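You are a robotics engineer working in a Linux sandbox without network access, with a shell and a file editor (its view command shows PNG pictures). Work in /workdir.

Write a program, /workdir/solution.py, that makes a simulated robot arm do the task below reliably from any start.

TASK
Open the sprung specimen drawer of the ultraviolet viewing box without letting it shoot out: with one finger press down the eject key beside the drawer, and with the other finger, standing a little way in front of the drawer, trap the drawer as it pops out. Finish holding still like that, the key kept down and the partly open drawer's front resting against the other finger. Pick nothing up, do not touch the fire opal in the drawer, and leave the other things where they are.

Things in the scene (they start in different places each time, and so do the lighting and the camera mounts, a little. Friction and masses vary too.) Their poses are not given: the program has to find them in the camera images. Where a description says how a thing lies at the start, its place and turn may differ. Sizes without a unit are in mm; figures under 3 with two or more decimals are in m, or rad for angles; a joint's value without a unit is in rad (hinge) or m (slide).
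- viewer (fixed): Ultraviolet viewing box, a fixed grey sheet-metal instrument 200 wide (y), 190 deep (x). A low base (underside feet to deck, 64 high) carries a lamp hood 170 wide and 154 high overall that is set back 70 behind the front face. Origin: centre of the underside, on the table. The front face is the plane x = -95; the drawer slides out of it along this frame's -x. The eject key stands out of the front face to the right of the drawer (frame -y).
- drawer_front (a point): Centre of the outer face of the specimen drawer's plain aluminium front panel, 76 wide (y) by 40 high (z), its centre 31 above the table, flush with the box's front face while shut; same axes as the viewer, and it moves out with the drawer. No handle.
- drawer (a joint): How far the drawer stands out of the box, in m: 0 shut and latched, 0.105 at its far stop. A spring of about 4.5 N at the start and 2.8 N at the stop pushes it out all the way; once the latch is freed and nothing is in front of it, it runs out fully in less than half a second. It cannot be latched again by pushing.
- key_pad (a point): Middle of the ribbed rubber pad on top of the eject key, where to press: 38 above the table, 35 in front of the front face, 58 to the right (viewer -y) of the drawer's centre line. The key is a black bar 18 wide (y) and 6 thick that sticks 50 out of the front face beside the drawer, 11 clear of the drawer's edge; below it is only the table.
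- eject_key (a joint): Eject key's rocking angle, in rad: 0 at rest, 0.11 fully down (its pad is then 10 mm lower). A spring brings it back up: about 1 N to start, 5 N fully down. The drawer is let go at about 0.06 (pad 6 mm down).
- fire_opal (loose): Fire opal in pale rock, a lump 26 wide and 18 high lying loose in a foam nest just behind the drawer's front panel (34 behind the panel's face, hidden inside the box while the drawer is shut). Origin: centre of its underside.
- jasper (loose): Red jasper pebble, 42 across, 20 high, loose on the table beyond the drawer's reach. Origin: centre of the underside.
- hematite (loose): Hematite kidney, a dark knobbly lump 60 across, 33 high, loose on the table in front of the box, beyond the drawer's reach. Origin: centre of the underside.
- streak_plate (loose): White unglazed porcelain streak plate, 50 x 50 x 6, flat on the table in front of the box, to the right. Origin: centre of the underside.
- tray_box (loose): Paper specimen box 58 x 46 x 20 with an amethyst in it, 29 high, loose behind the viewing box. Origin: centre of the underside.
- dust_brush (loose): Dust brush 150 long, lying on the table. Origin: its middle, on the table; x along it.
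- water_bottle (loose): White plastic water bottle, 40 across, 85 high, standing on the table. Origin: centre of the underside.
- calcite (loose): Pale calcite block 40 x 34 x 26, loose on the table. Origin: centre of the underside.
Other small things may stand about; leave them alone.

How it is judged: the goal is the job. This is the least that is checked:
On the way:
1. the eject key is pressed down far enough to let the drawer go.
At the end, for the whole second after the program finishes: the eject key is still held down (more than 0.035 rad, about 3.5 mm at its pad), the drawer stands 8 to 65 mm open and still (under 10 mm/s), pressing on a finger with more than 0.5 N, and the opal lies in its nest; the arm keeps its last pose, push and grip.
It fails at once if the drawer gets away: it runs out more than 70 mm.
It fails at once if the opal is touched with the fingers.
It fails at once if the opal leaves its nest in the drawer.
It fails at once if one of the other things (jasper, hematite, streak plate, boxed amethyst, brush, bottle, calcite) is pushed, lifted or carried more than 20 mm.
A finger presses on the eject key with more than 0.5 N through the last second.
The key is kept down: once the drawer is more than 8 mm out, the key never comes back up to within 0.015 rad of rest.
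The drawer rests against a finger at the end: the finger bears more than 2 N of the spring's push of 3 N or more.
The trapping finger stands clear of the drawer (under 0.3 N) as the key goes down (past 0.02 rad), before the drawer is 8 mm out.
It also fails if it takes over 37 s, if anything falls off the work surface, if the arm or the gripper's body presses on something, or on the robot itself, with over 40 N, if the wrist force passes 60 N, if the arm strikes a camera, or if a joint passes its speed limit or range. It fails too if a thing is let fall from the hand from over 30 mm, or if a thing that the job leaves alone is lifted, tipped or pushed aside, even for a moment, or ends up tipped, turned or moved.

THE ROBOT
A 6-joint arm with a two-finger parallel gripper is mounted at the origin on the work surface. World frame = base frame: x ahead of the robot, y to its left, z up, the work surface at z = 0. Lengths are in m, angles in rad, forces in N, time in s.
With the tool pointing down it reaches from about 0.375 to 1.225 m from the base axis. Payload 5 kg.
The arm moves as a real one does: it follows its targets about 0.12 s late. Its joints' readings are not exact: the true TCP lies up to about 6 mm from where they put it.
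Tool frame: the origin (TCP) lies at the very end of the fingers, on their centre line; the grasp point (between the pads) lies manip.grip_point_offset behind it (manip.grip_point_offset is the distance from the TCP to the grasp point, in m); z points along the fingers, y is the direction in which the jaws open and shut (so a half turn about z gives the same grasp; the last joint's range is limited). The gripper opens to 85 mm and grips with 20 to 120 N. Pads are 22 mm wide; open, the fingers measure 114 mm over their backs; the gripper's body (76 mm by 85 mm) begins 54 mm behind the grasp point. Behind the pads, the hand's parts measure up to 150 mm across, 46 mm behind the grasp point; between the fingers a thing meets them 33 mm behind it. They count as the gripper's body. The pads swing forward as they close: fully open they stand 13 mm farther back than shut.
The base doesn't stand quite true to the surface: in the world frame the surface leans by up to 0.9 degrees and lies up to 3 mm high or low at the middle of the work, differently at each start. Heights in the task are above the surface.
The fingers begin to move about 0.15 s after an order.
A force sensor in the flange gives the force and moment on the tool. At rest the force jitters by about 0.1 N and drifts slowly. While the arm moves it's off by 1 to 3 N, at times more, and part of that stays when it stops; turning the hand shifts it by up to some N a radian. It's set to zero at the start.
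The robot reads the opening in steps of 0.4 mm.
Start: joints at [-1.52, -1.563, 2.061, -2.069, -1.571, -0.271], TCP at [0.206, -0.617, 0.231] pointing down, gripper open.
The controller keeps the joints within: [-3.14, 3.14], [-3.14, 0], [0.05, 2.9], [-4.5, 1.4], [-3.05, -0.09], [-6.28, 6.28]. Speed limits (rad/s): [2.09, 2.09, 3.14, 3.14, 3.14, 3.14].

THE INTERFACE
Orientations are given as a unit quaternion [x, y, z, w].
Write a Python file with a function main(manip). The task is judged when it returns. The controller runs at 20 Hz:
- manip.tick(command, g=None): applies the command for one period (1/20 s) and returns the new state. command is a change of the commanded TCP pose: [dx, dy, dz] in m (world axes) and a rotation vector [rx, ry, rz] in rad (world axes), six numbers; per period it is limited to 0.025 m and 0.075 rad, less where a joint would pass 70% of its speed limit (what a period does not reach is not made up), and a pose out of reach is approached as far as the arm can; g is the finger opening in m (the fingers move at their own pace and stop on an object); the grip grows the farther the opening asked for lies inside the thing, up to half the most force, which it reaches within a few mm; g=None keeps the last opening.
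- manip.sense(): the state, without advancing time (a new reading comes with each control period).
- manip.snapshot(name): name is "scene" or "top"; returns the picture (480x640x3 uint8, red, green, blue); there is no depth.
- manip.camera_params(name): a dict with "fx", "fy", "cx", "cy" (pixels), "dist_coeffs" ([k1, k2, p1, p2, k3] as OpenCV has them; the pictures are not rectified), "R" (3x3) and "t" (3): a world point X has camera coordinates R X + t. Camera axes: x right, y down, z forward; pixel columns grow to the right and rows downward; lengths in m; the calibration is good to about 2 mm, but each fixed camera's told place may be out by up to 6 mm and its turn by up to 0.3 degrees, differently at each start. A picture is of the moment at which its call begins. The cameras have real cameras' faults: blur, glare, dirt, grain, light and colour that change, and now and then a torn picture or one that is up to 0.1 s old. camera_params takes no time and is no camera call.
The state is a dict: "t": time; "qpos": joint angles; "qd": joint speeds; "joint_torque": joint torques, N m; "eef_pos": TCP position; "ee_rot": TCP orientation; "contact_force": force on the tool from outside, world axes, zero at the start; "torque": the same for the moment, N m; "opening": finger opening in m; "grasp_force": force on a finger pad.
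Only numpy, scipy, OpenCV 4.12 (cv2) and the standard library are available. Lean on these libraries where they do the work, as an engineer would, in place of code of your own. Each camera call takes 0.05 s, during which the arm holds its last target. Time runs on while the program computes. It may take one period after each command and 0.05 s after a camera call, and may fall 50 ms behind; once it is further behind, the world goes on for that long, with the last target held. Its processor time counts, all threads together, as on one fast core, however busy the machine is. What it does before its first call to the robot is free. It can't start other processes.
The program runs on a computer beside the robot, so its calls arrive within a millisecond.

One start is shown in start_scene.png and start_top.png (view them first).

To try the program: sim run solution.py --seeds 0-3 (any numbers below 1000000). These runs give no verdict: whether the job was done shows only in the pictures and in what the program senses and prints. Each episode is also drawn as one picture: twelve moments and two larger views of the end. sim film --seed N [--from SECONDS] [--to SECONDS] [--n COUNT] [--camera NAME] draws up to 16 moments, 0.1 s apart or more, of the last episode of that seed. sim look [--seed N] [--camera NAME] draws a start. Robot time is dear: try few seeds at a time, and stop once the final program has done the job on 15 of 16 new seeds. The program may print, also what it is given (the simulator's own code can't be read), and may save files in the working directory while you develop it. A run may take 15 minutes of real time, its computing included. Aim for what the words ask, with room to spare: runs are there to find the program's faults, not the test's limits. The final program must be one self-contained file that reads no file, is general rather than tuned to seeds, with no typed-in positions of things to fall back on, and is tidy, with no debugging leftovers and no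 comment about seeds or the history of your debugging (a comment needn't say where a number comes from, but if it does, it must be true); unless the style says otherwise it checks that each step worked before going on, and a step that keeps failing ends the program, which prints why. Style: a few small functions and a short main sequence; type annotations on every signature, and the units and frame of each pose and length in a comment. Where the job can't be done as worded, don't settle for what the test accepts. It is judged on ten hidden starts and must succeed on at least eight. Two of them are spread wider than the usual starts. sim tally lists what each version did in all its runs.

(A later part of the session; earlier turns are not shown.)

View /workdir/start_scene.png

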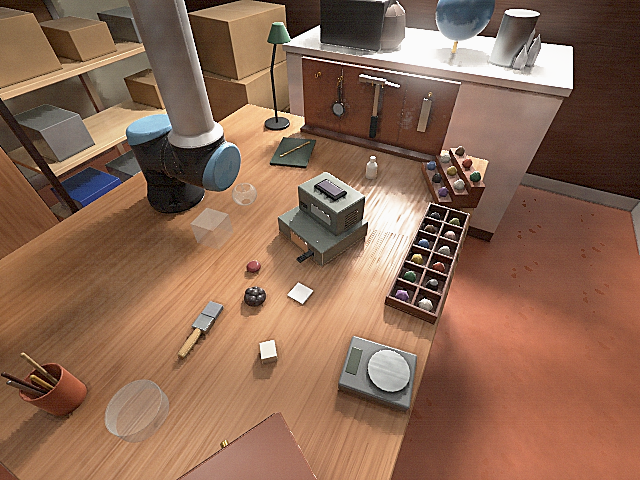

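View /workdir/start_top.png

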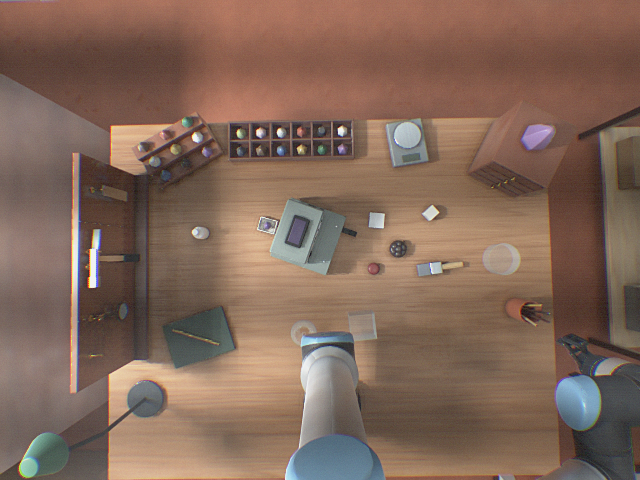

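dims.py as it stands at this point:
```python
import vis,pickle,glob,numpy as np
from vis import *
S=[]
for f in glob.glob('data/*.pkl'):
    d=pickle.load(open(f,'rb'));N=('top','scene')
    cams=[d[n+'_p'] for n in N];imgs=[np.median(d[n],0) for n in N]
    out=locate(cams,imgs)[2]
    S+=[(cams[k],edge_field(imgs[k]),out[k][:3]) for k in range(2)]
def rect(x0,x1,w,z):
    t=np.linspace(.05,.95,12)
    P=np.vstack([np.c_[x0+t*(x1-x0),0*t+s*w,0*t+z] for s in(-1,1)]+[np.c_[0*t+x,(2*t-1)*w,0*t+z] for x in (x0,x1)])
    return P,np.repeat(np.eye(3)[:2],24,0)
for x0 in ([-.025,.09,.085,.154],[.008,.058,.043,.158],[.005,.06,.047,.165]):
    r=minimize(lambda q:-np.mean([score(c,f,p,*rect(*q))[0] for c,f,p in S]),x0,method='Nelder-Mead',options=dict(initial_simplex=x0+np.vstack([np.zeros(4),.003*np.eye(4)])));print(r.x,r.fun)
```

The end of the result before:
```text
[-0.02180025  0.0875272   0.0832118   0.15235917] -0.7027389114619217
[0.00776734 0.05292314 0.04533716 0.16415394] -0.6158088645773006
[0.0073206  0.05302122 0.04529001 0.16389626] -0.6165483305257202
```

```bash
cd /workdir; cat > solution.py <<'E'
"""Press the viewing box's eject key with one finger and trap its drawer with the other.

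Both cameras locate the box, two light touches correct that estimate, and the hand then comes
straight down with its jaws parallel to the front face: one finger on the key, one before the drawer.

Units are m, rad, N and s. A box pose is [x, y, yaw] of the viewer frame in the world frame.
Viewer frame: origin under the box's centre, the drawer slides along -x, the key is towards -y.
"""
from itertools import product
from typing import Any

import cv2
import numpy as np
from scipy.optimize import minimize
from scipy.spatial.transform import Rotation

Array = np.ndarray
Camera = dict[str, Any]

# Parts of the box as [low corner, high corner], m, viewer frame.
BASE = np.array([[-0.095, -0.100, 0.004], [0.095, 0.100, 0.064]])
HOOD = np.array([[-0.024, -0.085, 0.064], [0.089, 0.085, 0.154]])
EYEPIECE = np.array([[0.008, -0.045, 0.164], [0.053, 0.045, 0.164]])
KEY = np.array([[-0.145, -0.067, 0.031], [-0.095, -0.049, 0.037]])
PANEL = np.array([[-0.095, -0.038, 0.011], [-0.095, 0.038, 0.051]])
KEY_PAD = np.array([-0.130, -0.058, 0.038])  # m, viewer frame
X, Y, Z = np.eye(3)

PERIOD = 0.05  # s
OPENING = 0.060  # m between the pads; puts the second finger near the drawer's centre line
PAD_WIDTH = 0.022  # m, along viewer x
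TIP_MIDDLE = 0.004  # m from a pad's face to the middle of its fingertip
TRAVEL_Z = 0.26  # m, TCP height in the world for crossing the table
HOVER_Z = 0.055  # m, TCP height in the world that clears the key
PROBE_Z = 0.016  # m, TCP height in the world with the fingertips beside the key
TOUCH_FORCE = 3.0  # N, marks a touch
KEY_STOP_FORCE = 9.0  # N, more than the key's spring gives: the key is on its stop
DRAWER_FORCE = 2.0  # N, least push of the freed drawer on the finger


class StepFailed(Exception):
    """A step did not work; the message says why."""


def to_world(pose: Array, points: Array) -> Array:
    """Viewer-frame points (m) in the world frame (m)."""
    return Rotation.from_euler("z", pose[2]).apply(points) + [pose[0], pose[1], 0.0]


def project(cam: Camera, points: Array) -> Array:
    """Pixels of world points (m, any leading shape); the tangential distortion is negligible."""
    local = points @ cam["R"].T + cam["t"]
    ray = local[..., :2] / local[..., 2:]
    r2 = (ray * ray).sum(-1, keepdims=True)
    k1, k2, _, _, k3 = cam["dist_coeffs"]
    ray = ray * (1 + r2 * (k1 + r2 * (k2 + r2 * k3)))
    return ray * [cam["fx"], cam["fy"]] + [cam["cx"], cam["cy"]]


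def sample(image: Array, cam: Camera, points: Array) -> Array:
    """Image values at a 2-D grid of world points (m)."""
    return cv2.remap(image, project(cam, points).astype(np.float32), None, cv2.INTER_LINEAR)


def wireframe(spacing: float) -> Array:
    """Rows of [point (m), unit direction] along the box's edges, `spacing` m apart, viewer frame."""
    rows = []
    for part, axis in product((BASE, HOOD, EYEPIECE, KEY, PANEL), np.eye(3)):
        length = (part[1] - part[0]) @ axis
        if length < 0.015:
            continue
        count = max(2, round(length / spacing))
        for corner in np.unique(np.where(axis, part[0], list(product(*part.T))), axis=0):
            rows += [np.r_[corner + axis * length * (i + 0.5) / count, axis] for i in range(count)]
    return np.array(rows)


def visible(cam: Camera, pose: Array, edges: Array) -> Array:
    """The wireframe rows that the base and the hood do not hide from the camera."""
    eye = Rotation.from_euler("z", -pose[2]).apply(-cam["R"].T @ cam["t"] - [pose[0], pose[1], 0.0])
    for solid in (BASE, HOOD):
        core = solid + [[0.0005], [-0.0005]]
        hits = (core[:, None] - edges[:, :3]) / (eye - edges[:, :3])
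        edges = edges[np.maximum(hits.min(0).max(1), 0) > hits.max(0).min(1)]
    return edges


def edge_field(image: Array) -> Array:
    """Edge strength (0 to 1) per pixel as a vector at twice the colour gradient's angle."""
    log = cv2.GaussianBlur(np.log(image + 20), (0, 0), 0.7)
    log += 2 * (log - log.mean(2, keepdims=True))
    gradient = (cv2.Sobel(log, cv2.CV_32F, 1, 0) + 1j * cv2.Sobel(log, cv2.CV_32F, 0, 1)) / 8
    field = (gradient * gradient).mean(2)
    size = np.sqrt(np.abs(field)) + 1e-6
    field /= size * (size + 0.06)
    return np.dstack([field.real, field.imag]).astype(np.float32)


def match(cam: Camera, field: Array, pose: Array, edges: Array, shifts: Array) -> Array:
    """How well the wireframe lies on the picture's edges, for each world shift (m) of the pose."""
    points = to_world(pose, edges[:, :3])
    ahead = to_world(pose, edges[:, :3] + 0.001 * edges[:, 3:])
    tangent = (project(cam, ahead) - project(cam, points)) @ [1, 1j]
    normal = -tangent**2 / np.abs(tangent) / np.abs(tangent).sum()
    seen = sample(field, cam, points + shifts[:, None])
    return seen[..., 0] @ normal.real + seen[..., 1] @ normal.imag


def grey_patches(cam: Camera, image: Array) -> Array:
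    """World [x, y] (m) of the four box-sized patches that are least like the reddish table."""
    grid = np.mgrid[0.25:1.1:0.005, -0.6:0.6:0.005, 0.09:0.1].reshape(3, 170, -1).transpose(1, 2, 0)
    plan = sample(image, cam, grid) + 10
    green = np.log(plan[..., 1] / plan[..., 0])
    contrast = cv2.blur(green, (33, 33)) - 0.5 * cv2.blur(green, (61, 61))
    peaks = contrast == cv2.dilate(contrast, np.ones((25, 25)))
    return grid[peaks][np.argsort(-contrast[peaks])[:4], :2]


def search(cams: list[Camera], fields: list[Array], centres: Array) -> Array:
    """The best box pose over all yaws near the given world centres (m), in both cameras at once."""
    edges = wireframe(0.02)
    shifts = np.mgrid[-0.042:0.043:0.006, -0.042:0.043:0.006, 0:1].reshape(3, -1).T
    found = []
    for centre, yaw in product(centres, np.radians(np.arange(0, 360, 5))):
        pose = np.r_[centre, yaw]
        scores = sum(match(c, f, pose, visible(c, pose, edges), shifts) for c, f in zip(cams, fields))
        found.append((scores.max(), pose + shifts[scores.argmax()]))
    return max(found, key=lambda item: item[0])[1]


def refine(cam: Camera, fields: tuple[Array, ...], pose: Array) -> tuple[Array, float]:
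    """The box pose fitted to one camera's edge fields, blurred to sharp, and its final match."""
    edges = visible(cam, pose, wireframe(0.004))
    steps = np.vstack([np.zeros(3), np.diag([0.004, 0.004, 0.03])])
    for field in fields:
        fit = minimize(lambda p: -match(cam, field, p, edges, np.zeros((1, 3)))[0], pose,
                       method="Nelder-Mead", options={"initial_simplex": pose + steps, "xatol": 2e-4})
        pose = fit.x
    return pose, -fit.fun


def locate_box(manip: Any) -> Array:
    """The box pose (world frame) on which the two cameras agree."""
    names = ("top", "scene")
    cams = [manip.camera_params(name) for name in names]
    for _ in range(3):
        images = [np.median([manip.snapshot(n) for _ in range(5)], axis=0).astype(np.float32) for n in names]
        sharp = [edge_field(image) for image in images]
        soft = [cv2.GaussianBlur(field, (0, 0), 1.5) for field in sharp]
        guess = search(cams, soft, grey_patches(cams[0], images[0]))
        (top, top_match), (scene, scene_match) = (refine(c, f, guess) for c, f in zip(cams, zip(soft, sharp)))
        print("DBG", top, scene - top, top_match, scene_match)
        agree = np.linalg.norm(top[:2] - scene[:2]) < 0.035 and abs(top[2] - scene[2]) < 0.08
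        if agree and top_match + scene_match > 0.7:
            return 0.6 * top + 0.4 * scene
    raise StepFailed("the cameras do not agree on where the viewing box is")


class Hand:
    """Moves the hand, pointing down with its jaws along viewer y.

    Positions (m) and forces (N) are in the viewer frame as the cameras gave it.
    """

    def __init__(self, manip: Any, pose: Array) -> None:
        self.manip = manip
        self.origin = np.array([pose[0], pose[1], 0.0])  # m, world frame
        self.axes = Rotation.from_euler("z", pose[2])
        self.state = manip.sense()
        self.target = self.position()

    def position(self) -> Array:
        """Measured TCP position."""
        return self.axes.inv().apply(self.state["eef_pos"] - self.origin)

    def force(self) -> Array:
        """Measured force on the hand."""
        return self.axes.inv().apply(self.state["contact_force"])

    def step(self, shift: Array, turn: Array = np.zeros(3)) -> None:
        """Shift the target (m) and turn it (rotation vector, world axes) for one period."""
        self.target = self.target + shift
        self.state = self.manip.tick(np.r_[self.axes.apply(shift), turn], g=OPENING)
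        LOG.append(np.r_[self.state["t"], self.target, self.position(), self.force(), self.state["opening"], self.state["grasp_force"]])  # DBG

    def rest(self, seconds: float = 0.35) -> Array:
        """Hold the target and return the mean force once the arm has caught up."""
        forces = []
        for _ in range(round(seconds / PERIOD)):
            self.step(np.zeros(3))
            forces.append(self.force())
        return np.mean(forces[-3:], axis=0)

    def glide(self, goal: Array, speed: float, turn: Array = np.zeros(3), limit: float = 15.0) -> None:
        """Go smoothly to `goal` at a mean `speed` (m/s); back off if the force changes by `limit`."""
        shift, start, baseline = goal - self.target, self.target, self.force()
        seconds = max(np.linalg.norm(shift) / speed, np.linalg.norm(turn) / 0.6, 0.4)
        progress = (1 - np.cos(np.linspace(0, np.pi, round(seconds / PERIOD) + 1))) / 2
        for share in np.diff(progress):
            self.step(share * shift, share * turn)
            if np.linalg.norm(self.force() - baseline) > limit:
                self.step(self.position() - self.target - 0.003 * shift / np.linalg.norm(goal - start))
                raise StepFailed("the hand met something on its way")

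    def fly(self, goal: Array) -> None:
        """Travel to `goal` through free space, turning the jaws parallel to the front face."""
        downs = [self.axes * Rotation.from_euler(axis, np.pi) for axis in "xy"]
        for _ in range(4):
            now = Rotation.from_quat(self.state["ee_rot"])
            turn = min(((down * now.inv()).as_rotvec() for down in downs), key=np.linalg.norm)
            self.target = self.position()
            if np.linalg.norm(goal - self.target) < 0.002 and np.linalg.norm(turn) < 0.005:
                return
            self.glide(goal, 0.25, turn, limit=30.0)
            self.rest(0.5)
        raise StepFailed("the arm cannot reach the place above the key")

    def touch(self, direction: Array, reach: float, what: str) -> Array:
        """Creep up to `reach` m along `direction`; return the TCP position at the touch and back off."""
        stride = 0.012 * PERIOD
        pushes = [-self.rest() @ direction] * 8
        for _ in range(round(reach / stride)):
            self.step(stride * direction)
            pushes.append(-self.force() @ direction)
            if pushes[-1] - np.median(pushes[-8:]) > TOUCH_FORCE:
                contact = self.position()
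                self.step(contact - 0.002 * direction - self.target)
                self.glide(contact - 0.008 * direction, 0.05, limit=40.0)
                return contact
        raise StepFailed(f"the finger did not find {what}")


def feel_key(hand: Hand) -> Array:
    """Touch the key's side and the front face; return the TCP [x, y] (m) that puts a finger on the pad."""
    hand.glide(np.r_[KEY_PAD[:2], PROBE_Z], 0.04)
    side = hand.touch(Y, 0.045, "the side of the key")
    face = hand.touch(X, 0.045, "the front face")
    print("DBG", side[1] - OPENING / 2 - KEY[0, 1], face[0] + PAD_WIDTH / 2 - BASE[0, 0])
    return np.array([face[0] + PAD_WIDTH / 2 + KEY_PAD[0] - BASE[0, 0],
                     side[1] + KEY_PAD[1] - KEY[0, 1] + TIP_MIDDLE])


def press_key(hand: Hand) -> None:
    baseline = hand.rest()
    while hand.target[2] > 0.012:
        hand.step(-0.006 * PERIOD * Z)
        if (hand.force() - baseline)[2] > KEY_STOP_FORCE:
            hand.step((hand.position() - hand.target) * Z)
            break
    print(hand.rest(1.5) - baseline)


LOG = []  # DBG
def main(manip: Any) -> None:
    try:
        hand = Hand(manip, locate_box(manip))
        hand.fly(np.r_[KEY_PAD[:2], TRAVEL_Z])
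        hand.glide(np.r_[KEY_PAD[:2], HOVER_Z], 0.15)
        spot = feel_key(hand)
        hand.glide(np.r_[spot[0], hand.target[1], HOVER_Z], 0.06)
        hand.glide(np.r_[spot, HOVER_Z], 0.04)
        press_key(hand)
    except StepFailed as reason:
        print(f"Stopped: {reason}")
    import time; np.save("log_%d.npy" % (time.time() * 1000), LOG)  # DBG
E
cat > plot.py <<'E'
import numpy as np,glob,sys,cv2
n=int(sys.argv[1]);T=[]
for f in sorted(glob.glob('log_*'))[-n:]:
    L=np.load(f);im=np.full((330,1500,3),255,np.uint8)
    for v in range(-10,20,5): cv2.line(im,(0,200-v*10),(1500,200-v*10),(200,)*3)
    for t in range(0,30,1): cv2.line(im,(t*55,0),(t*55,330),(230,)*3);cv2.putText(im,str(t),(t*55,325),0,.4,(0,0,0))
    for k,c in zip((7,8,9),((0,0,255),(0,160,0),(255,0,0))): cv2.polylines(im,[np.c_[L[:,0]*55,200-L[:,k]*10].astype(np.int32)],False,c)
    cv2.polylines(im,[np.c_[L[:,0]*55,300-L[:,6]*3000].astype(np.int32)],False,(0,0,0));T.append(im)
cv2.imwrite('plot.png',np.vstack(T))
E
sim run solution.py --seeds 0-1; python3 plot.py 2; ls pics
```

View /workdir/plot.png

```text
seed 0: stopped at 0.50 s: the program stopped with an error, or used up its computing time (0.5 s)
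  peaks (forces smoothed over 0.04 s; joint_speed as a share of its limit): {'wrist_N': 0.03, 'joint_speed': 0.0}
  printed:
    Traceback (most recent call last):
      File "/workdir/solution.py", line 256, in main
        hand = Hand(manip, locate_box(manip))
                           ~~~~~~~~~~^^^^^^^
      File "/workdir/solution.py", line 150, in locate_box
        guess = search(cams, soft, grey_patches(cams[0], images[0]))
                                   ~~~~~~~~~~~~^^^^^^^^^^^^^^^^^^^^
      File "/workdir/solution.py", line 111, in grey_patches
        grid = np.mgrid[0.25:1.1:0.005, -0.6:0.6:0.005, 0.09:0.1].reshape(3, 170, -1).transpose(1, 2, 0)
               ~~~~~~~~~~~~~~~~~~~~~~~~~~~~~~~~~~~~~~~~~~~~~~~~~~~~~~~~~~^^^^^^^^^^^^
    ValueError: cannot reshape array of size 123120 into shape (3,170,newaxis)
seed 1: stopped at 0.50 s: the program stopped with an error, or used up its computing time (0.5 s)
  peaks (forces smoothed over 0.04 s; joint_speed as a share of its limit): {'wrist_N': 0.03, 'joint_speed': 0.0}
  printed:
    Traceback (most recent call last):
      File "/workdir/solution.py", line 256, in main
        hand = Hand(manip, locate_box(manip))
                           ~~~~~~~~~~^^^^^^^
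      File "/workdir/solution.py", line 150, in locate_box
        guess = search(cams, soft, grey_patches(cams[0], images[0]))
                                   ~~~~~~~~~~~~^^^^^^^^^^^^^^^^^^^^
      File "/workdir/solution.py", line 111, in grey_patches
        grid = np.mgrid[0.25:1.1:0.005, -0.6:0.6:0.005, 0.09:0.1].reshape(3, 170, -1).transpose(1, 2, 0)
               ~~~~~~~~~~~~~~~~~~~~~~~~~~~~~~~~~~~~~~~~~~~~~~~~~~~~~~~~~~^^^^^^^^^^^^
    ValueError: cannot reshape array of size 123120 into shape (3,170,newaxis)
2 run
look_1.png
Traceback (most recent call last):
  File "/workdir/plot.py", line 9, in <module>
    cv2.imwrite('plot.png',np.vstack(T))
                           ~~~~~~~~~^^^
ValueError: need at least one array to concatenate
```

```text
The path /workdir/plot.png does not exist. Please provide a valid path.
```

```bash
cd /workdir; python3 - <<'E'
s=open('solution.py').read()
s=s.replace("np.mgrid[0.25:1.1:0.005, -0.6:0.6:0.005, 0.09:0.1].reshape(3, 170, -1).transpose(1, 2, 0)","np.dstack(np.meshgrid(np.arange(0.25, 1.1, 0.005), np.arange(-0.6, 0.6, 0.005), 0.09))")
open('solution.py','w').write(s)
E
cat > off.py <<'E'
import solution as S,pickle,glob,numpy as np
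np.set_printoptions(precision=4,suppress=True)
class M:
    def __init__(s,d):s.d=d;s.i=0
    def camera_params(s,n):return s.d[n+'_p']
    def snapshot(s,n):s.i+=1;return s.d[n][s.i%5]
for f in sorted(glob.glob('data/*')): S.locate_box(M(pickle.load(open(f,'rb'))))
E
python3 off.py && sim run solution.py --seeds 0-1; python3 plot.py 2; ls pics
```

View /workdir/plot.png

```text
DBG [0.4721 0.2739 2.0284] [ 0.008  -0.0134 -0.013 ] 0.6047124875357076 0.6032021501321279
DBG [0.5739 0.0421 1.1049] [-0.0112  0.0064 -0.0029] 0.5291800083501357 0.562334326341994
DBG [0.6172 0.0903 1.075 ] [-0.0092  0.0043  0.0012] 0.6336483478669404 0.6132407053241988
DBG [0.5714 0.1059 1.7712] [-0.0004 -0.0017  0.0078] 0.6124297380681838 0.5891558026708015
DBG [0.6285 0.1844 1.0043] [-0.0045  0.0092  0.0009] 0.5919299374332248 0.592215490677833
DBG [0.559  0.2399 1.2354] [-0.0018 -0.0011  0.0113] 0.5448568426550666 0.5667573553513919
DBG [0.509  0.1844 1.2349] [-0.0006  0.0102 -0.0001] 0.6517775178695329 0.5912091616151084
DBG [0.4764 0.2713 1.4884] [-0.0005  0.0106 -0.0049] 0.615721464239103 0.5687091235026225
DBG [0.528  0.1066 1.9938] [-0.0114  0.0015  0.0075] 0.5946537011700812 0.6542991090291046
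DBG [0.5311 0.2573 1.6716] [ 0.008  -0.0061 -0.0009] 0.6396591121177919 0.6010373057056334
seed 0: ran (22.48 s, 1.33 s of it while the program computed)
  peaks (forces smoothed over 0.04 s; joint_speed as a share of its limit): {'wrist_N': 14.15, 'joint_speed': 0.39}
  printed:
    DBG [0.57388578 0.04196503 1.10332808] [-0.01125046  0.00672715 -0.00022177] 0.5290416475788763 0.56901158055932
    DBG 0.0007836665159678263 -0.004025423527539609
    [-2.55974347 -0.51684921  0.02596425]
seed 1: ran (24.18 s, 1.33 s of it while the program computed)
  peaks (forces smoothed over 0.04 s; joint_speed as a share of its limit): {'wrist_N': 9.47, 'joint_speed': 0.42}
  printed:
    DBG [0.47211703 0.27385475 2.02784562] [ 0.00686213 -0.01112437 -0.01106186] 0.6052262481083659 0.6014631678907223
    DBG 0.002206775244822101 -0.0020125710336781066
    [-2.70356713 -0.22960937  0.28053125]
seed 0 drawn, picture: /workdir/pics/film_14_0.png
seed 1 drawn, picture: /workdir/pics/film_14_1.png
2 run
film_14_0.png
film_14_1.png
look_1.png
```

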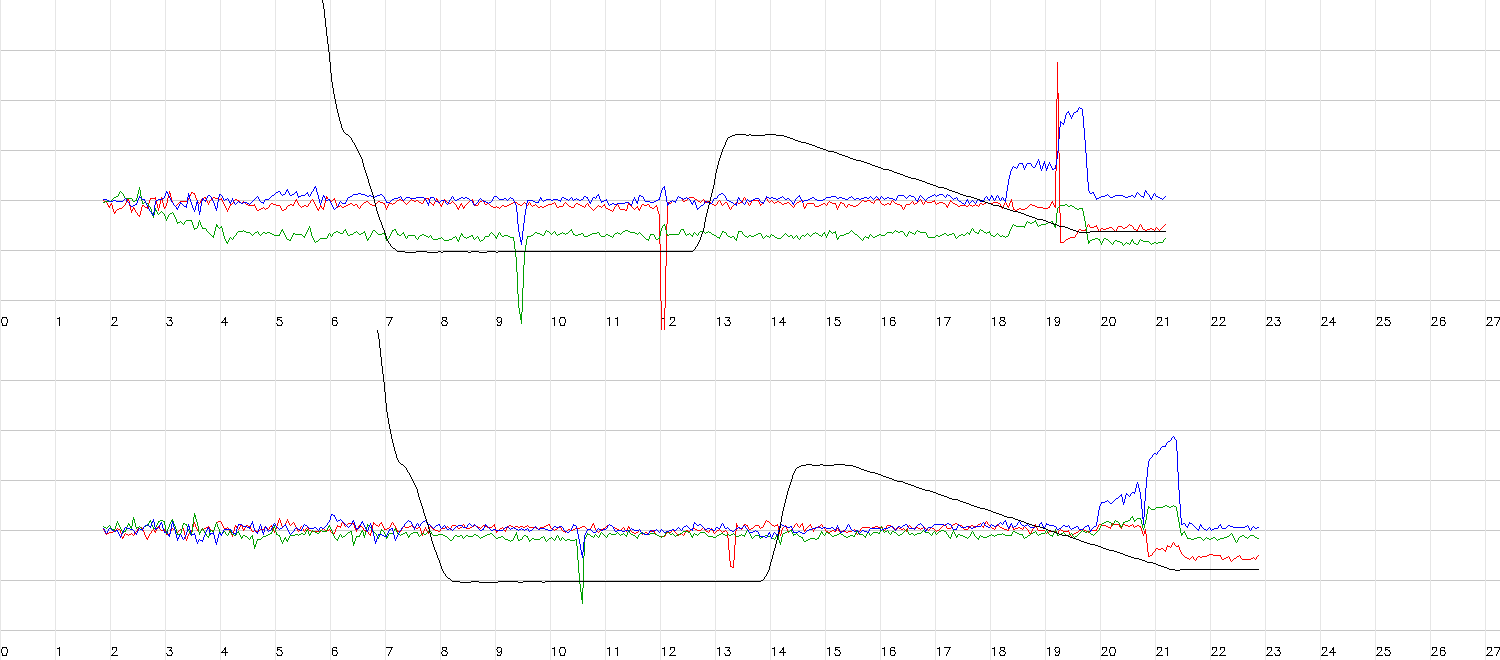

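View /workdir/pics/film_14_0.png

```bash
cd /workdir; python3 - <<'E'
import numpy as np,glob
np.set_printoptions(precision=2,suppress=True,linewidth=150)
for f in sorted(glob.glob('log_*')):
    L=np.load(f);L[:,1:7]*=1000;L[:,10]*=1000;print(L[-66:-20])
E
```

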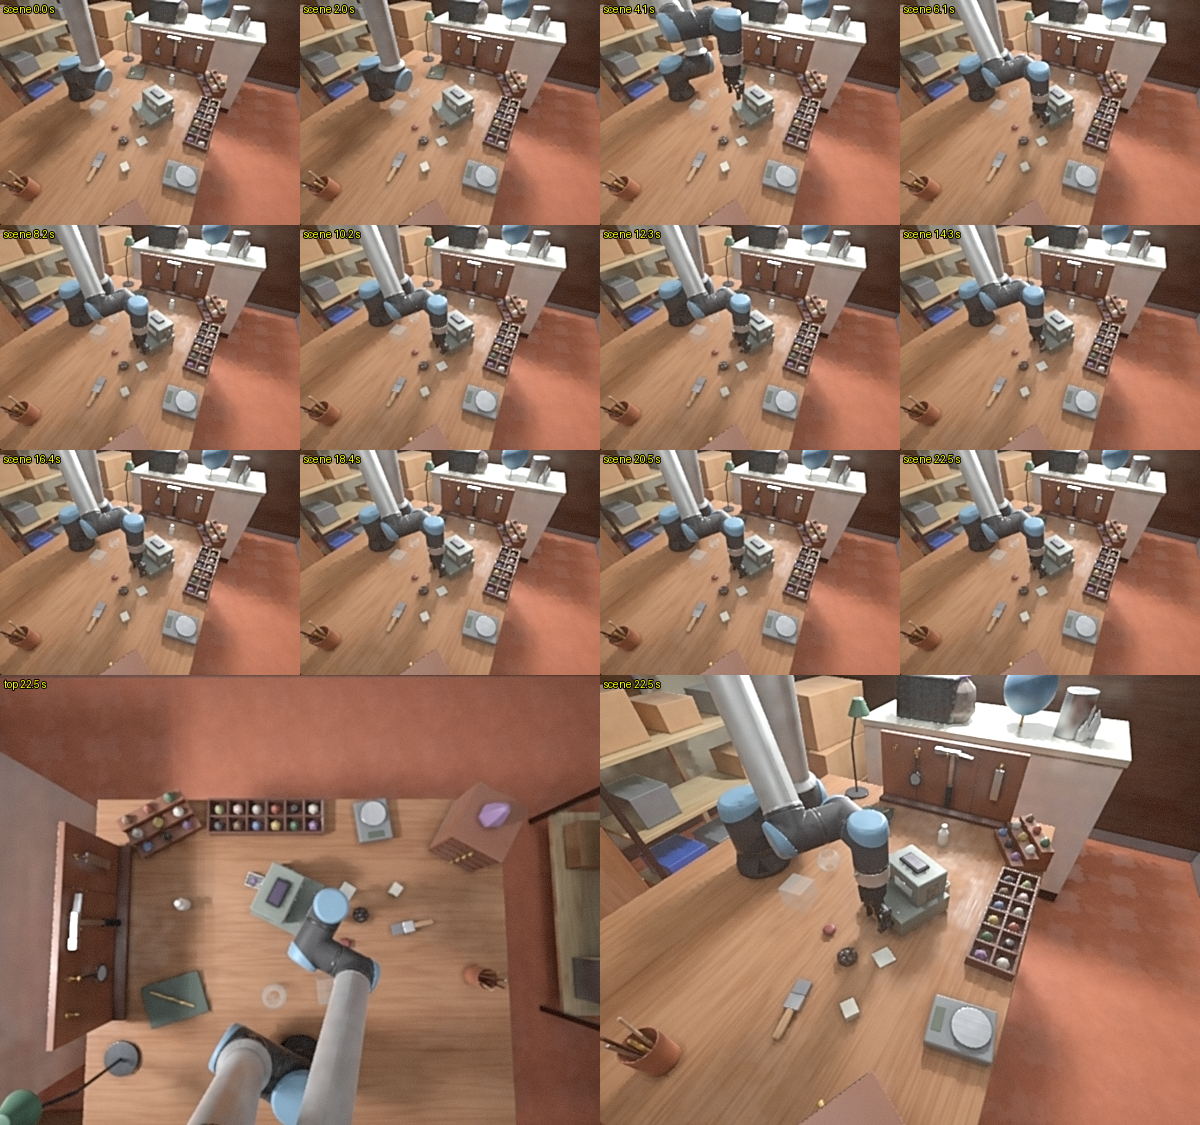

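```text
[[  17.93 -134.03  -23.22   31.9  -134.03  -23.22   32.56   -0.22   -3.37    0.35   59.84    0.  ]
 [  17.98 -134.03  -23.22   31.6  -134.03  -23.22   32.26   -0.38   -3.18   -0.02   59.84    0.  ]
 [  18.03 -134.03  -23.22   31.3  -134.03  -23.22   31.95   -0.39   -3.53    0.45   59.84    0.  ]
 [  18.08 -134.03  -23.22   31.   -134.03  -23.22   31.66   -0.25   -3.65   -0.07   59.84    0.  ]
 [  18.13 -134.03  -23.22   30.7  -134.03  -23.21   31.35   -0.29   -3.34    0.49   59.84    0.  ]
 [  18.18 -134.03  -23.22   30.4  -134.03  -23.22   31.06   -0.45   -3.69   -0.05   59.84    0.  ]
 [  18.23 -134.03  -23.22   30.1  -134.03  -23.21   30.75   -0.83   -3.57    0.22   59.84    0.  ]
 [  18.28 -134.03  -23.22   29.8  -134.03  -23.22   30.45   -0.18   -3.79   -0.16   59.84    0.  ]
 [  18.33 -134.03  -23.22   29.5  -134.03  -23.25   30.18   -0.71   -3.58    1.85   59.84    0.84]
 [  18.38 -134.03  -23.22   29.2  -134.03  -23.3    29.92    0.01   -2.73    3.07   59.84    1.42]
 [  18.43 -134.03  -23.22   28.9  -134.04  -23.32   29.64   -0.91   -2.44    3.35   59.84    1.52]
 [  18.48 -134.03  -23.22   28.6  -134.04  -23.33   29.35   -1.02   -2.65    3.15   59.84    1.56]
 [  18.53 -134.03  -23.22   28.3  -134.04  -23.33   29.06   -0.84   -2.66    3.69   59.84    1.59]
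 [  18.58 -134.03  -23.22   28.   -134.04  -23.33   28.76   -0.98   -2.68    3.66   59.84    1.59]
 [  18.63 -134.03  -23.22   27.7  -134.04  -23.33   28.46   -0.94   -2.72    3.     59.84    1.62]
 [  18.68 -134.03  -23.22   27.4  -134.04  -23.33   28.16   -0.8    -2.19    3.63   59.84    1.62]
 [  18.73 -134.03  -23.22   27.1  -134.04  -23.34   27.86   -0.47   -2.3     3.65   59.84    1.6 ]
 [  18.78 -134.03  -23.22   26.8  -134.04  -23.33   27.56   -0.58   -2.24    3.2    59.84    1.45]
 [  18.83 -134.03  -23.22   26.5  -134.04  -23.35   27.27   -0.65   -2.01    3.39   59.84    1.45]
 [  18.88 -134.03  -23.22   26.2  -134.04  -23.34   26.97   -0.71   -2.62    4.01   59.84    1.81]
 [  18.93 -134.03  -23.22   25.9  -134.04  -23.34   26.67   -0.79   -2.49    2.92   59.84    1.51]
 [  18.98 -134.03  -23.22   25.6  -134.04  -23.35   26.37   -0.86   -2.49    3.89   59.84    1.94]
 [  19.03 -134.03  -23.22   25.3  -134.04  -23.35   26.08   -0.89   -2.34    2.94   59.84    1.49]
 [  19.08 -134.03  -23.22   25.   -134.04  -23.34   25.77   -0.76   -2.25    3.74   59.84    1.8 ]
 [  19.13 -134.03  -23.22   24.7  -134.03  -23.36   25.48   -0.11   -2.18    3.07   59.84    1.31]
 [  19.18 -134.03  -23.22   24.4  -134.03  -23.26   25.11   -0.77   -2.74    3.17   59.84    1.59]
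 [  19.23 -134.03  -23.22   24.1  -134.13  -23.34   24.87   13.78   -0.86    4.31   59.84    1.59]
 [  19.28 -134.03  -23.22   23.8  -134.2   -23.43   24.63   -4.24   -0.6     7.85   59.84    3.76]
 [  19.33 -134.03  -23.22   23.5  -134.2   -23.47   24.38   -4.29   -0.55    7.59   59.84    3.87]
 [  19.38 -134.03  -23.22   23.2  -134.2   -23.5    24.11   -3.94   -0.49    8.6    59.84    3.98]
 [  19.43 -134.03  -23.22   22.9  -134.19  -23.52   23.82   -3.82   -0.64    8.82   59.84    4.03]
 [  19.48 -134.03  -23.22   22.6  -134.19  -23.53   23.53   -3.75   -0.57    8.14   59.84    4.09]
 [  19.53 -134.03  -23.22   22.3  -134.18  -23.54   23.24   -3.72   -0.7     8.73   59.84    4.15]
 [  19.58 -134.03  -23.22   22.   -134.17  -23.54   22.95   -3.31   -0.96    8.9    59.84    4.2 ]
 [  19.63 -134.03  -23.22   21.7  -134.16  -23.54   22.65   -2.9    -0.8     9.24   59.84    4.26]
 [  19.68 -134.03  -23.22   22.65 -134.16  -23.54   22.39   -3.08   -0.86    9.08   59.84    4.31]
 [  19.73 -134.03  -23.22   22.65 -134.16  -23.52   22.46   -3.02   -2.4     5.49   59.84    4.22]
 [  19.78 -134.03  -23.22   22.65 -134.16  -23.47   22.61   -2.45   -4.31    1.     59.84    4.07]
 [  19.83 -134.03  -23.22   22.65 -134.16  -23.43   22.69   -2.72   -4.02    0.66   59.84    4.03]
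 [  19.88 -134.03  -23.22   22.65 -134.16  -23.41   22.73   -2.73   -3.93    0.76   59.84    4.  ]
 [  19.93 -134.03  -23.22   22.65 -134.16  -23.41   22.74   -2.54   -3.85    0.09   59.84    3.99]
 [  19.98 -134.03  -23.22   22.65 -134.16  -23.4    22.75   -3.11   -3.97    0.27   59.84    3.98]
 [  20.03 -134.03  -23.22   22.65 -134.16  -23.4    22.75   -2.85   -4.44    0.35   59.84    3.97]
 [  20.08 -134.03  -23.22   22.65 -134.16  -23.4    22.75   -2.98   -3.89    0.37   59.84    3.97]
 [  20.13 -134.03  -23.22   22.65 -134.16  -23.4    22.75   -2.85   -4.      0.52   59.84    3.98]
 [  20.18 -134.03  -23.22   22.65 -134.16  -23.4    22.75   -2.74   -4.29    0.23   59.84    3.98]]
[[  19.63 -132.01  -21.79   29.2  -132.01  -21.79   29.86   -0.06   -0.36    0.01   59.84    0.  ]
 [  19.68 -132.01  -21.79   28.9  -132.01  -21.8    29.56    0.03   -0.04    0.02   59.84    0.  ]
 [  19.73 -132.01  -21.79   28.6  -132.01  -21.79   29.25   -0.02   -0.25    0.33   59.84    0.  ]
 [  19.78 -132.01  -21.79   28.3  -132.01  -21.79   28.96   -0.21   -0.15    0.48   59.84    0.  ]
 [  19.83 -132.01  -21.79   28.   -132.01  -21.79   28.65   -0.03   -0.38   -0.13   59.84    0.  ]
 [  19.88 -132.01  -21.79   27.7  -132.01  -21.79   28.36   -0.09   -0.59    0.21   59.84    0.  ]
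 [  19.93 -132.01  -21.79   27.4  -132.01  -21.79   28.06   -0.05   -0.28    0.41   59.84    0.  ]
 [  19.98 -132.01  -21.79   27.1  -132.02  -21.82   27.78    0.53    0.04    2.28   59.84    0.95]
 [  20.03 -132.01  -21.79   26.8  -132.04  -21.87   27.53    0.44    0.59    2.72   59.84    1.11]
 [  20.08 -132.01  -21.79   26.5  -132.04  -21.87   27.24    0.46    0.7     2.77   59.84    1.18]
 [  20.13 -132.01  -21.79   26.2  -132.05  -21.88   26.95    0.35    0.82    2.99   59.84    1.24]
 [  20.18 -132.01  -21.79   25.9  -132.05  -21.88   26.65    0.2     0.75    2.67   59.84    1.29]
 [  20.23 -132.01  -21.79   25.6  -132.05  -21.88   26.36    0.68    0.42    2.77   59.84    1.33]
 [  20.28 -132.01  -21.79   25.3  -132.05  -21.88   26.06    0.5     0.93    3.04   59.84    1.39]
 [  20.33 -132.01  -21.79   25.   -132.05  -21.88   25.75    0.51    0.76    3.24   59.84    1.64]
 [  20.38 -132.01  -21.79   24.7  -132.05  -21.87   25.46    0.19    0.24    3.52   59.84    1.52]
 [  20.43 -132.01  -21.79   24.4  -132.06  -21.88   25.16    0.53    0.75    2.53   59.84    1.35]
 [  20.48 -132.01  -21.79   24.1  -132.06  -21.88   24.86    0.48    0.88    3.64   59.84    1.85]
 [  20.53 -132.01  -21.79   23.8  -132.05  -21.88   24.56    0.31    0.95    3.38   59.84    1.62]
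 [  20.58 -132.01  -21.79   23.5  -132.06  -21.89   24.28    0.53    1.33    3.76   59.84    1.66]
 [  20.63 -132.01  -21.79   23.2  -132.05  -21.87   23.96    0.23    0.85    3.68   59.84    1.69]
 [  20.68 -132.01  -21.79   22.9  -132.05  -21.89   23.67    0.5     1.12    4.77   59.84    2.07]
 [  20.73 -132.01  -21.79   22.6  -132.05  -21.89   23.38    0.33    1.14    3.69   59.84    1.51]
 [  20.78 -132.01  -21.79   22.3  -132.02  -21.83   23.03   -0.51    0.02    0.55   59.84    0.11]
 [  20.83 -132.01  -21.79   22.   -132.05  -21.87   22.74    0.01    0.73    3.63   59.84    1.54]
 [  20.88 -132.01  -21.79   21.7  -132.32  -22.01   22.59   -2.65    2.32    6.88   59.84    3.39]
 [  20.93 -132.01  -21.79   21.4  -132.32  -22.05   22.34   -2.55    2.      7.2    59.84    3.49]
 [  20.98 -132.01  -21.79   21.1  -132.32  -22.07   22.07   -2.11    2.09    7.63   59.84    3.56]
 [  21.03 -132.01  -21.79   20.8  -132.33  -22.09   21.78   -1.86    2.23    7.59   59.84    3.66]
 [  21.08 -132.01  -21.79   20.5  -132.32  -22.09   21.49   -1.93    2.29    7.97   59.84    3.78]
 [  21.13 -132.01  -21.79   20.2  -132.32  -22.1    21.2    -1.84    2.21    8.35   59.84    3.9 ]
 [  21.18 -132.01  -21.79   19.9  -132.32  -22.1    20.91   -2.19    2.48    8.33   59.84    4.03]
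 [  21.23 -132.01  -21.79   19.6  -132.32  -22.11   20.62   -1.55    2.31    8.74   59.84    4.17]
 [  21.28 -132.01  -21.79   19.3  -132.31  -22.11   20.32   -1.76    2.27    8.97   59.84    4.22]
 [  21.33 -132.01  -21.79   19.   -132.31  -22.11   20.03   -1.3     2.41    9.31   59.84    4.28]
 [  21.38 -132.01  -21.79   20.03 -132.3   -22.11   19.76   -1.6     2.22    8.9    59.84    4.33]
 [  21.43 -132.01  -21.79   20.03 -132.28  -22.09   19.85   -1.51    1.03    4.74   59.84    4.3 ]
 [  21.48 -132.01  -21.79   20.03 -132.24  -22.03   20.01   -2.33   -0.55    0.59   59.84    4.26]
 [  21.53 -132.01  -21.79   20.03 -132.24  -22.     20.1    -2.61   -0.17    0.67   59.84    4.25]
 [  21.58 -132.01  -21.79   20.03 -132.24  -21.98   20.14   -2.82   -0.81    0.28   59.84    4.24]
 [  21.63 -132.01  -21.79   20.03 -132.24  -21.98   20.16   -3.     -0.87    0.78   59.84    4.23]
 [  21.68 -132.01  -21.79   20.03 -132.24  -21.98   20.17   -2.7    -0.91    0.51   59.84    4.24]
 [  21.73 -132.01  -21.79   20.03 -132.24  -21.98   20.17   -3.04   -0.8     0.29   59.84    4.24]
 [  21.78 -132.01  -21.79   20.03 -132.24  -21.98   20.17   -2.64   -0.72   -0.05   59.84    4.23]
 [  21.83 -132.01  -21.79   20.03 -132.24  -21.98   20.17   -2.8    -0.7     0.56   59.84    4.24]
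 [  21.88 -132.01  -21.79   20.03 -132.24  -21.98   20.17   -2.65   -1.03    0.11   59.84    4.24]]
```

```bash
cd /workdir; python3 - <<'E'
s=open('solution.py').read()
a=s.index("OPENING = 0.060");b=s.index("class StepFailed")
s=s[:a]+'''OPENING = 0.060  # m between the pads; puts the second finger near the drawer's centre line
TIP_MIDDLE = 0.004  # m from a pad's face to the middle of its fingertip
GAP = 0.020  # m from the front face to the fingers while pressing: the drawer's run
TRAVEL_Z = 0.26  # m, TCP height in the world frame for crossing the table
HOVER_Z = 0.048  # m, TCP height in the world frame that clears the key
PROBE_Z = 0.013  # m, TCP height in the world frame with the fingertips beside the key
PAD_TOUCH = 0.3  # N of pad force that marks a touch
PAD_HOLD = 3.0  # N of pad force: more than the key or the drawer gives alone
WRIST_BUMP = 8.0  # N of wrist force that marks a touch the pads did not feel


'''+s[b:]
a=s.index("class Hand:")
s=s[:a]+'''class Hand:
    """Moves the hand. Positions (m), directions and forces (N) are in the viewer frame as seen."""

    def __init__(self, manip: Any, pose: Array) -> None:
        self.manip = manip
        self.origin = np.array([pose[0], pose[1], 0.0])  # m, world frame
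        self.axes = Rotation.from_euler("z", pose[2])
        self.state = manip.sense()
        self.target = self.position()

    def position(self) -> Array:
        """Measured TCP position."""
        return self.axes.inv().apply(self.state["eef_pos"] - self.origin)

    def force(self) -> Array:
        """Measured force on the wrist."""
        return self.axes.inv().apply(self.state["contact_force"])

    def step(self, shift: Array, turn: Array = STILL) -> None:
        """Shift the target and turn it (rotation vector, rad, world axes) for one period."""
        self.target = self.target + shift
        self.state = self.manip.tick(np.r_[self.axes.apply(shift), turn], g=OPENING)

    def rest(self, seconds: float) -> None:
        """Hold the target."""
        for _ in range(round(seconds / PERIOD)):
            self.step(STILL)

    def glide(self, goal: Array, speed: float, turn: Array = STILL, bow: Array = STILL) -> None:
        """Go to `goal` at a mean `speed` (m/s), `bow` off the straight line halfway; stop at a bump."""
        start, baseline = self.target, self.force()
        seconds = max(np.linalg.norm(goal - start) / speed, np.linalg.norm(turn) / 0.6, 0.4)
        shares = (1 - np.cos(np.linspace(0, np.pi, round(seconds / PERIOD) + 1))) / 2
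        for share, gain in zip(shares[1:], np.diff(shares)):
            point = start + share * (goal - start) + 4 * share * (1 - share) * bow
            self.step(point - self.target, gain * turn)
            if np.linalg.norm(self.force() - baseline) > 20.0:
                back = (start - goal) / np.linalg.norm(start - goal)
                self.step(np.clip(self.position() + 0.003 * back - self.target, -0.014, 0.014))
                self.rest(0.3)
                raise StepFailed("the hand met something on its way")

    def creep(self, direction: Array, reach: float, what: str) -> Array:
        """Go slowly up to `reach` m along `direction` until a touch; return the TCP position there."""
        stride = 0.010 * PERIOD
        self.rest(0.2)
        baseline = self.force()
        for _ in range(round(reach / stride)):
            self.step(stride * direction)
            if self.state["grasp_force"] > PAD_TOUCH or (baseline - self.force()) @ direction > WRIST_BUMP:
                return self.position()
        raise StepFailed(f"the finger did not find {what}")

    def probe(self, direction: Array, what: str) -> Array:
        """Touch something fixed and back off; return the TCP position at the touch."""
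        contact = self.creep(direction, 0.045, what)
        self.step(contact - 0.004 * direction - self.target)
        self.rest(0.3)
        return contact


def fly_over_key(hand: Hand) -> None:
    """Bring the hand above the key, pointing down with its jaws parallel to the front face."""
    goal = np.r_[KEY_PAD[:2], TRAVEL_Z]
    downs = [hand.axes * Rotation.from_euler(axis, np.pi) for axis in "xy"]
    for _ in range(4):
        now = Rotation.from_quat(hand.state["ee_rot"])
        turn = min(((down * now.inv()).as_rotvec() for down in downs), key=np.linalg.norm)
        hand.target = hand.position()
        distance = np.linalg.norm(goal - hand.target)
        if distance < 0.002 and np.linalg.norm(turn) < 0.005:
            return
        # Bow the path outwards where its middle would pass within 0.5 m of the robot's base axis.
        outward = ((goal + hand.target) / 2 + hand.axes.inv().apply(hand.origin)) * [1, 1, 0]
        radius = np.linalg.norm(outward)
        hand.glide(goal, 0.25, turn, outward / radius * np.clip(0.5 - radius, 0, distance / 4))
        hand.rest(0.5)
    raise StepFailed("the arm cannot reach the place above the key")


def feel_key(hand: Hand) -> Array:
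    """Straddle the key, touch its side and the front face; return the TCP [x, y] (m) to press at."""
    for _ in range(2):
        try:
            hand.glide(np.r_[KEY_PAD[:2], HOVER_Z], 0.15)
            hand.glide(np.r_[KEY_PAD[:2], PROBE_Z], 0.03)
            side = hand.probe(Y, "the side of the key")
            face = hand.probe(X, "the front face")
            return np.array([face[0] - GAP, side[1] + KEY_PAD[1] - KEY[0, 1] + TIP_MIDDLE])
        except StepFailed as failure:
            reason = str(failure)
            hand.glide(np.r_[hand.target[:2], HOVER_Z + 0.03], 0.08)
    raise StepFailed(reason)


def press_key(hand: Hand, spot: Array) -> None:
    """Press at TCP [x, y] `spot` (m) until the drawer lands on the other finger, then a little more."""
    hand.glide(np.r_[spot[0], hand.target[1], HOVER_Z], 0.05)
    hand.glide(np.r_[spot, HOVER_Z], 0.03)
    top = hand.creep(-Z, HOVER_Z - PROBE_Z, "the top of the key")[2]
    baseline = hand.force()
    while hand.state["grasp_force"] < PAD_HOLD or (baseline - hand.force())[0] < 1.0:
        if top - hand.target[2] > 0.011 or (hand.force() - baseline)[2] > 20.0:
            raise StepFailed("the key is down but the drawer did not land on the finger")
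        hand.step(-0.004 * PERIOD * Z)
    hand.glide(hand.target - 0.0012 * Z, 0.003)


def check_hold(hand: Hand) -> None:
    """Make sure that the fingers go on bearing both the key and the drawer."""
    for _ in range(5):
        hand.rest(0.2)
        if hand.state["grasp_force"] < PAD_HOLD:
            raise StepFailed("the fingers no longer bear both the key and the drawer")


def main(manip: Any) -> None:
    try:
        hand = Hand(manip, locate_box(manip))
        fly_over_key(hand)
        press_key(hand, feel_key(hand))
        check_hold(hand)
        print("The key is held down and the drawer rests against the other finger.")
    except StepFailed as failure:
        print(f"Stopped: {failure}.")
'''
s=s.replace("X, Y, Z = np.eye(3)\n","X, Y, Z = np.eye(3)\nSTILL = np.zeros(3)\n")
s=s.replace('''        print("DBG", top, scene - top, top_match, scene_match)\n''','')
open('solution.py','w').write(s)
E
cat > tail_log.py <<'E'

_step=Hand.step;_creep=Hand.creep;_main=main;LOG=[];H=[]
def step(self,*a):
    _step(self,*a);H[:]=[self];LOG.append(np.r_[self.state["t"], self.target, self.position(), self.force(), self.state["opening"], self.state["grasp_force"]])
def creep(self,*a):
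    p=_creep(self,*a);print(a[2],(p*1000).round(1),round(self.state['grasp_force'],2));H.append(0);global TOP;TOP=p[2];return p
Hand.step=step;Hand.creep=creep
def main(manip):
    import time
    _main(manip);h=H[0]
    print('depth',round((TOP-h.position()[2])*1000,1),'pad',h.state['grasp_force'],h.force().round(1),h.origin.round(3),h.axes.as_rotvec()[2].round(2))
    np.save("log_%d.npy" % (time.time() * 1000), LOG)
    if PEEK:
        a=np.median([manip.snapshot('scene') for _ in range(3)],0)
        for _ in range(160): h.step(-.00056*X)
        h.glide(h.target+.2*Z,.2);h.glide(h.target-.15*X+.2*Y,.25);h.rest(.3)
        ims=[a]+[np.median([manip.snapshot(n) for _ in range(5)],0) for n in('scene','top')];o=[]
        for im,n in zip(ims,('scene','scene','top')):
            c=project(manip.camera_params(n),h.axes.apply([-.14,0,.03])+h.origin).astype(int)-32
            o.append(cv2.resize(im[c[1]:c[1]+64,c[0]:c[0]+64].astype(np.uint8),None,fx=7,fy=7,interpolation=cv2.INTER_CUBIC))
        cv2.imwrite('peek_%d.png'%(time.time()*1000),np.hstack(o)[...,::-1])
E
(cat solution.py; echo PEEK=1; cat tail_log.py) > dev.py; sim run dev.py --seeds 2-4; python3 plot.py 3; python3 -c "
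import cv2,glob,numpy as np;cv2.imwrite('z.png',np.vstack([cv2.imread(f) for f in sorted(glob.glob('peek_*'))]))"
```

View /workdir/plot.png

View /workdir/z.png

```text
seed 2: ran (31.92 s, 1.32 s of it while the program computed)
  peaks (forces smoothed over 0.04 s; joint_speed as a share of its limit): {'wrist_N': 10.13, 'joint_speed': 0.42}
  printed:
    the side of the key [-130.   -32.6   13. ] 0.62
    the front face [-110.3  -36.6   13. ] 0.0
    the top of the key [-130.3  -19.6   27.1] 1.14
    The key is held down and the drawer rests against the other finger.
    depth 6.4 pad 4.2386731412261724 [-5.6  3.   8.8] [0.614 0.092 0.   ] 1.08
seed 3: ran (32.67 s, 1.23 s of it while the program computed)
  peaks (forces smoothed over 0.04 s; joint_speed as a share of its limit): {'wrist_N': 10.31, 'joint_speed': 0.36}
  printed:
    the side of the key [-130.   -35.7   13.1] 1.92
    the front face [-101.5  -39.7   13.1] 0.0
    the top of the key [-121.5  -22.7   27.1] 0.66
    The key is held down and the drawer rests against the other finger.
    depth 6.3 pad 3.878475660458207 [-2.3  2.7  8.2] [0.571 0.105 0.   ] 1.78
seed 4: ran (31.18 s, 1.13 s of it while the program computed)
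  peaks (forces smoothed over 0.04 s; joint_speed as a share of its limit): {'wrist_N': 10.33, 'joint_speed': 0.49}
  printed:
    the side of the key [-130.   -40.1   13. ] 1.37
    the front face [-108.8  -44.1   13. ] 0.0
    the top of the key [-128.8  -27.2   30.6] 1.04
    The key is held down and the drawer rests against the other finger.
    depth 6.7 pad 4.2209970485419035 [-3.7  3.3  9. ] [0.627 0.188 0.   ] 1.0
seed 2 drawn, picture: /workdir/pics/film_17_2.png
seed 3 drawn, picture: /workdir/pics/film_17_3.png
seed 4 drawn, picture: /workdir/pics/film_17_4.png
3 run
```

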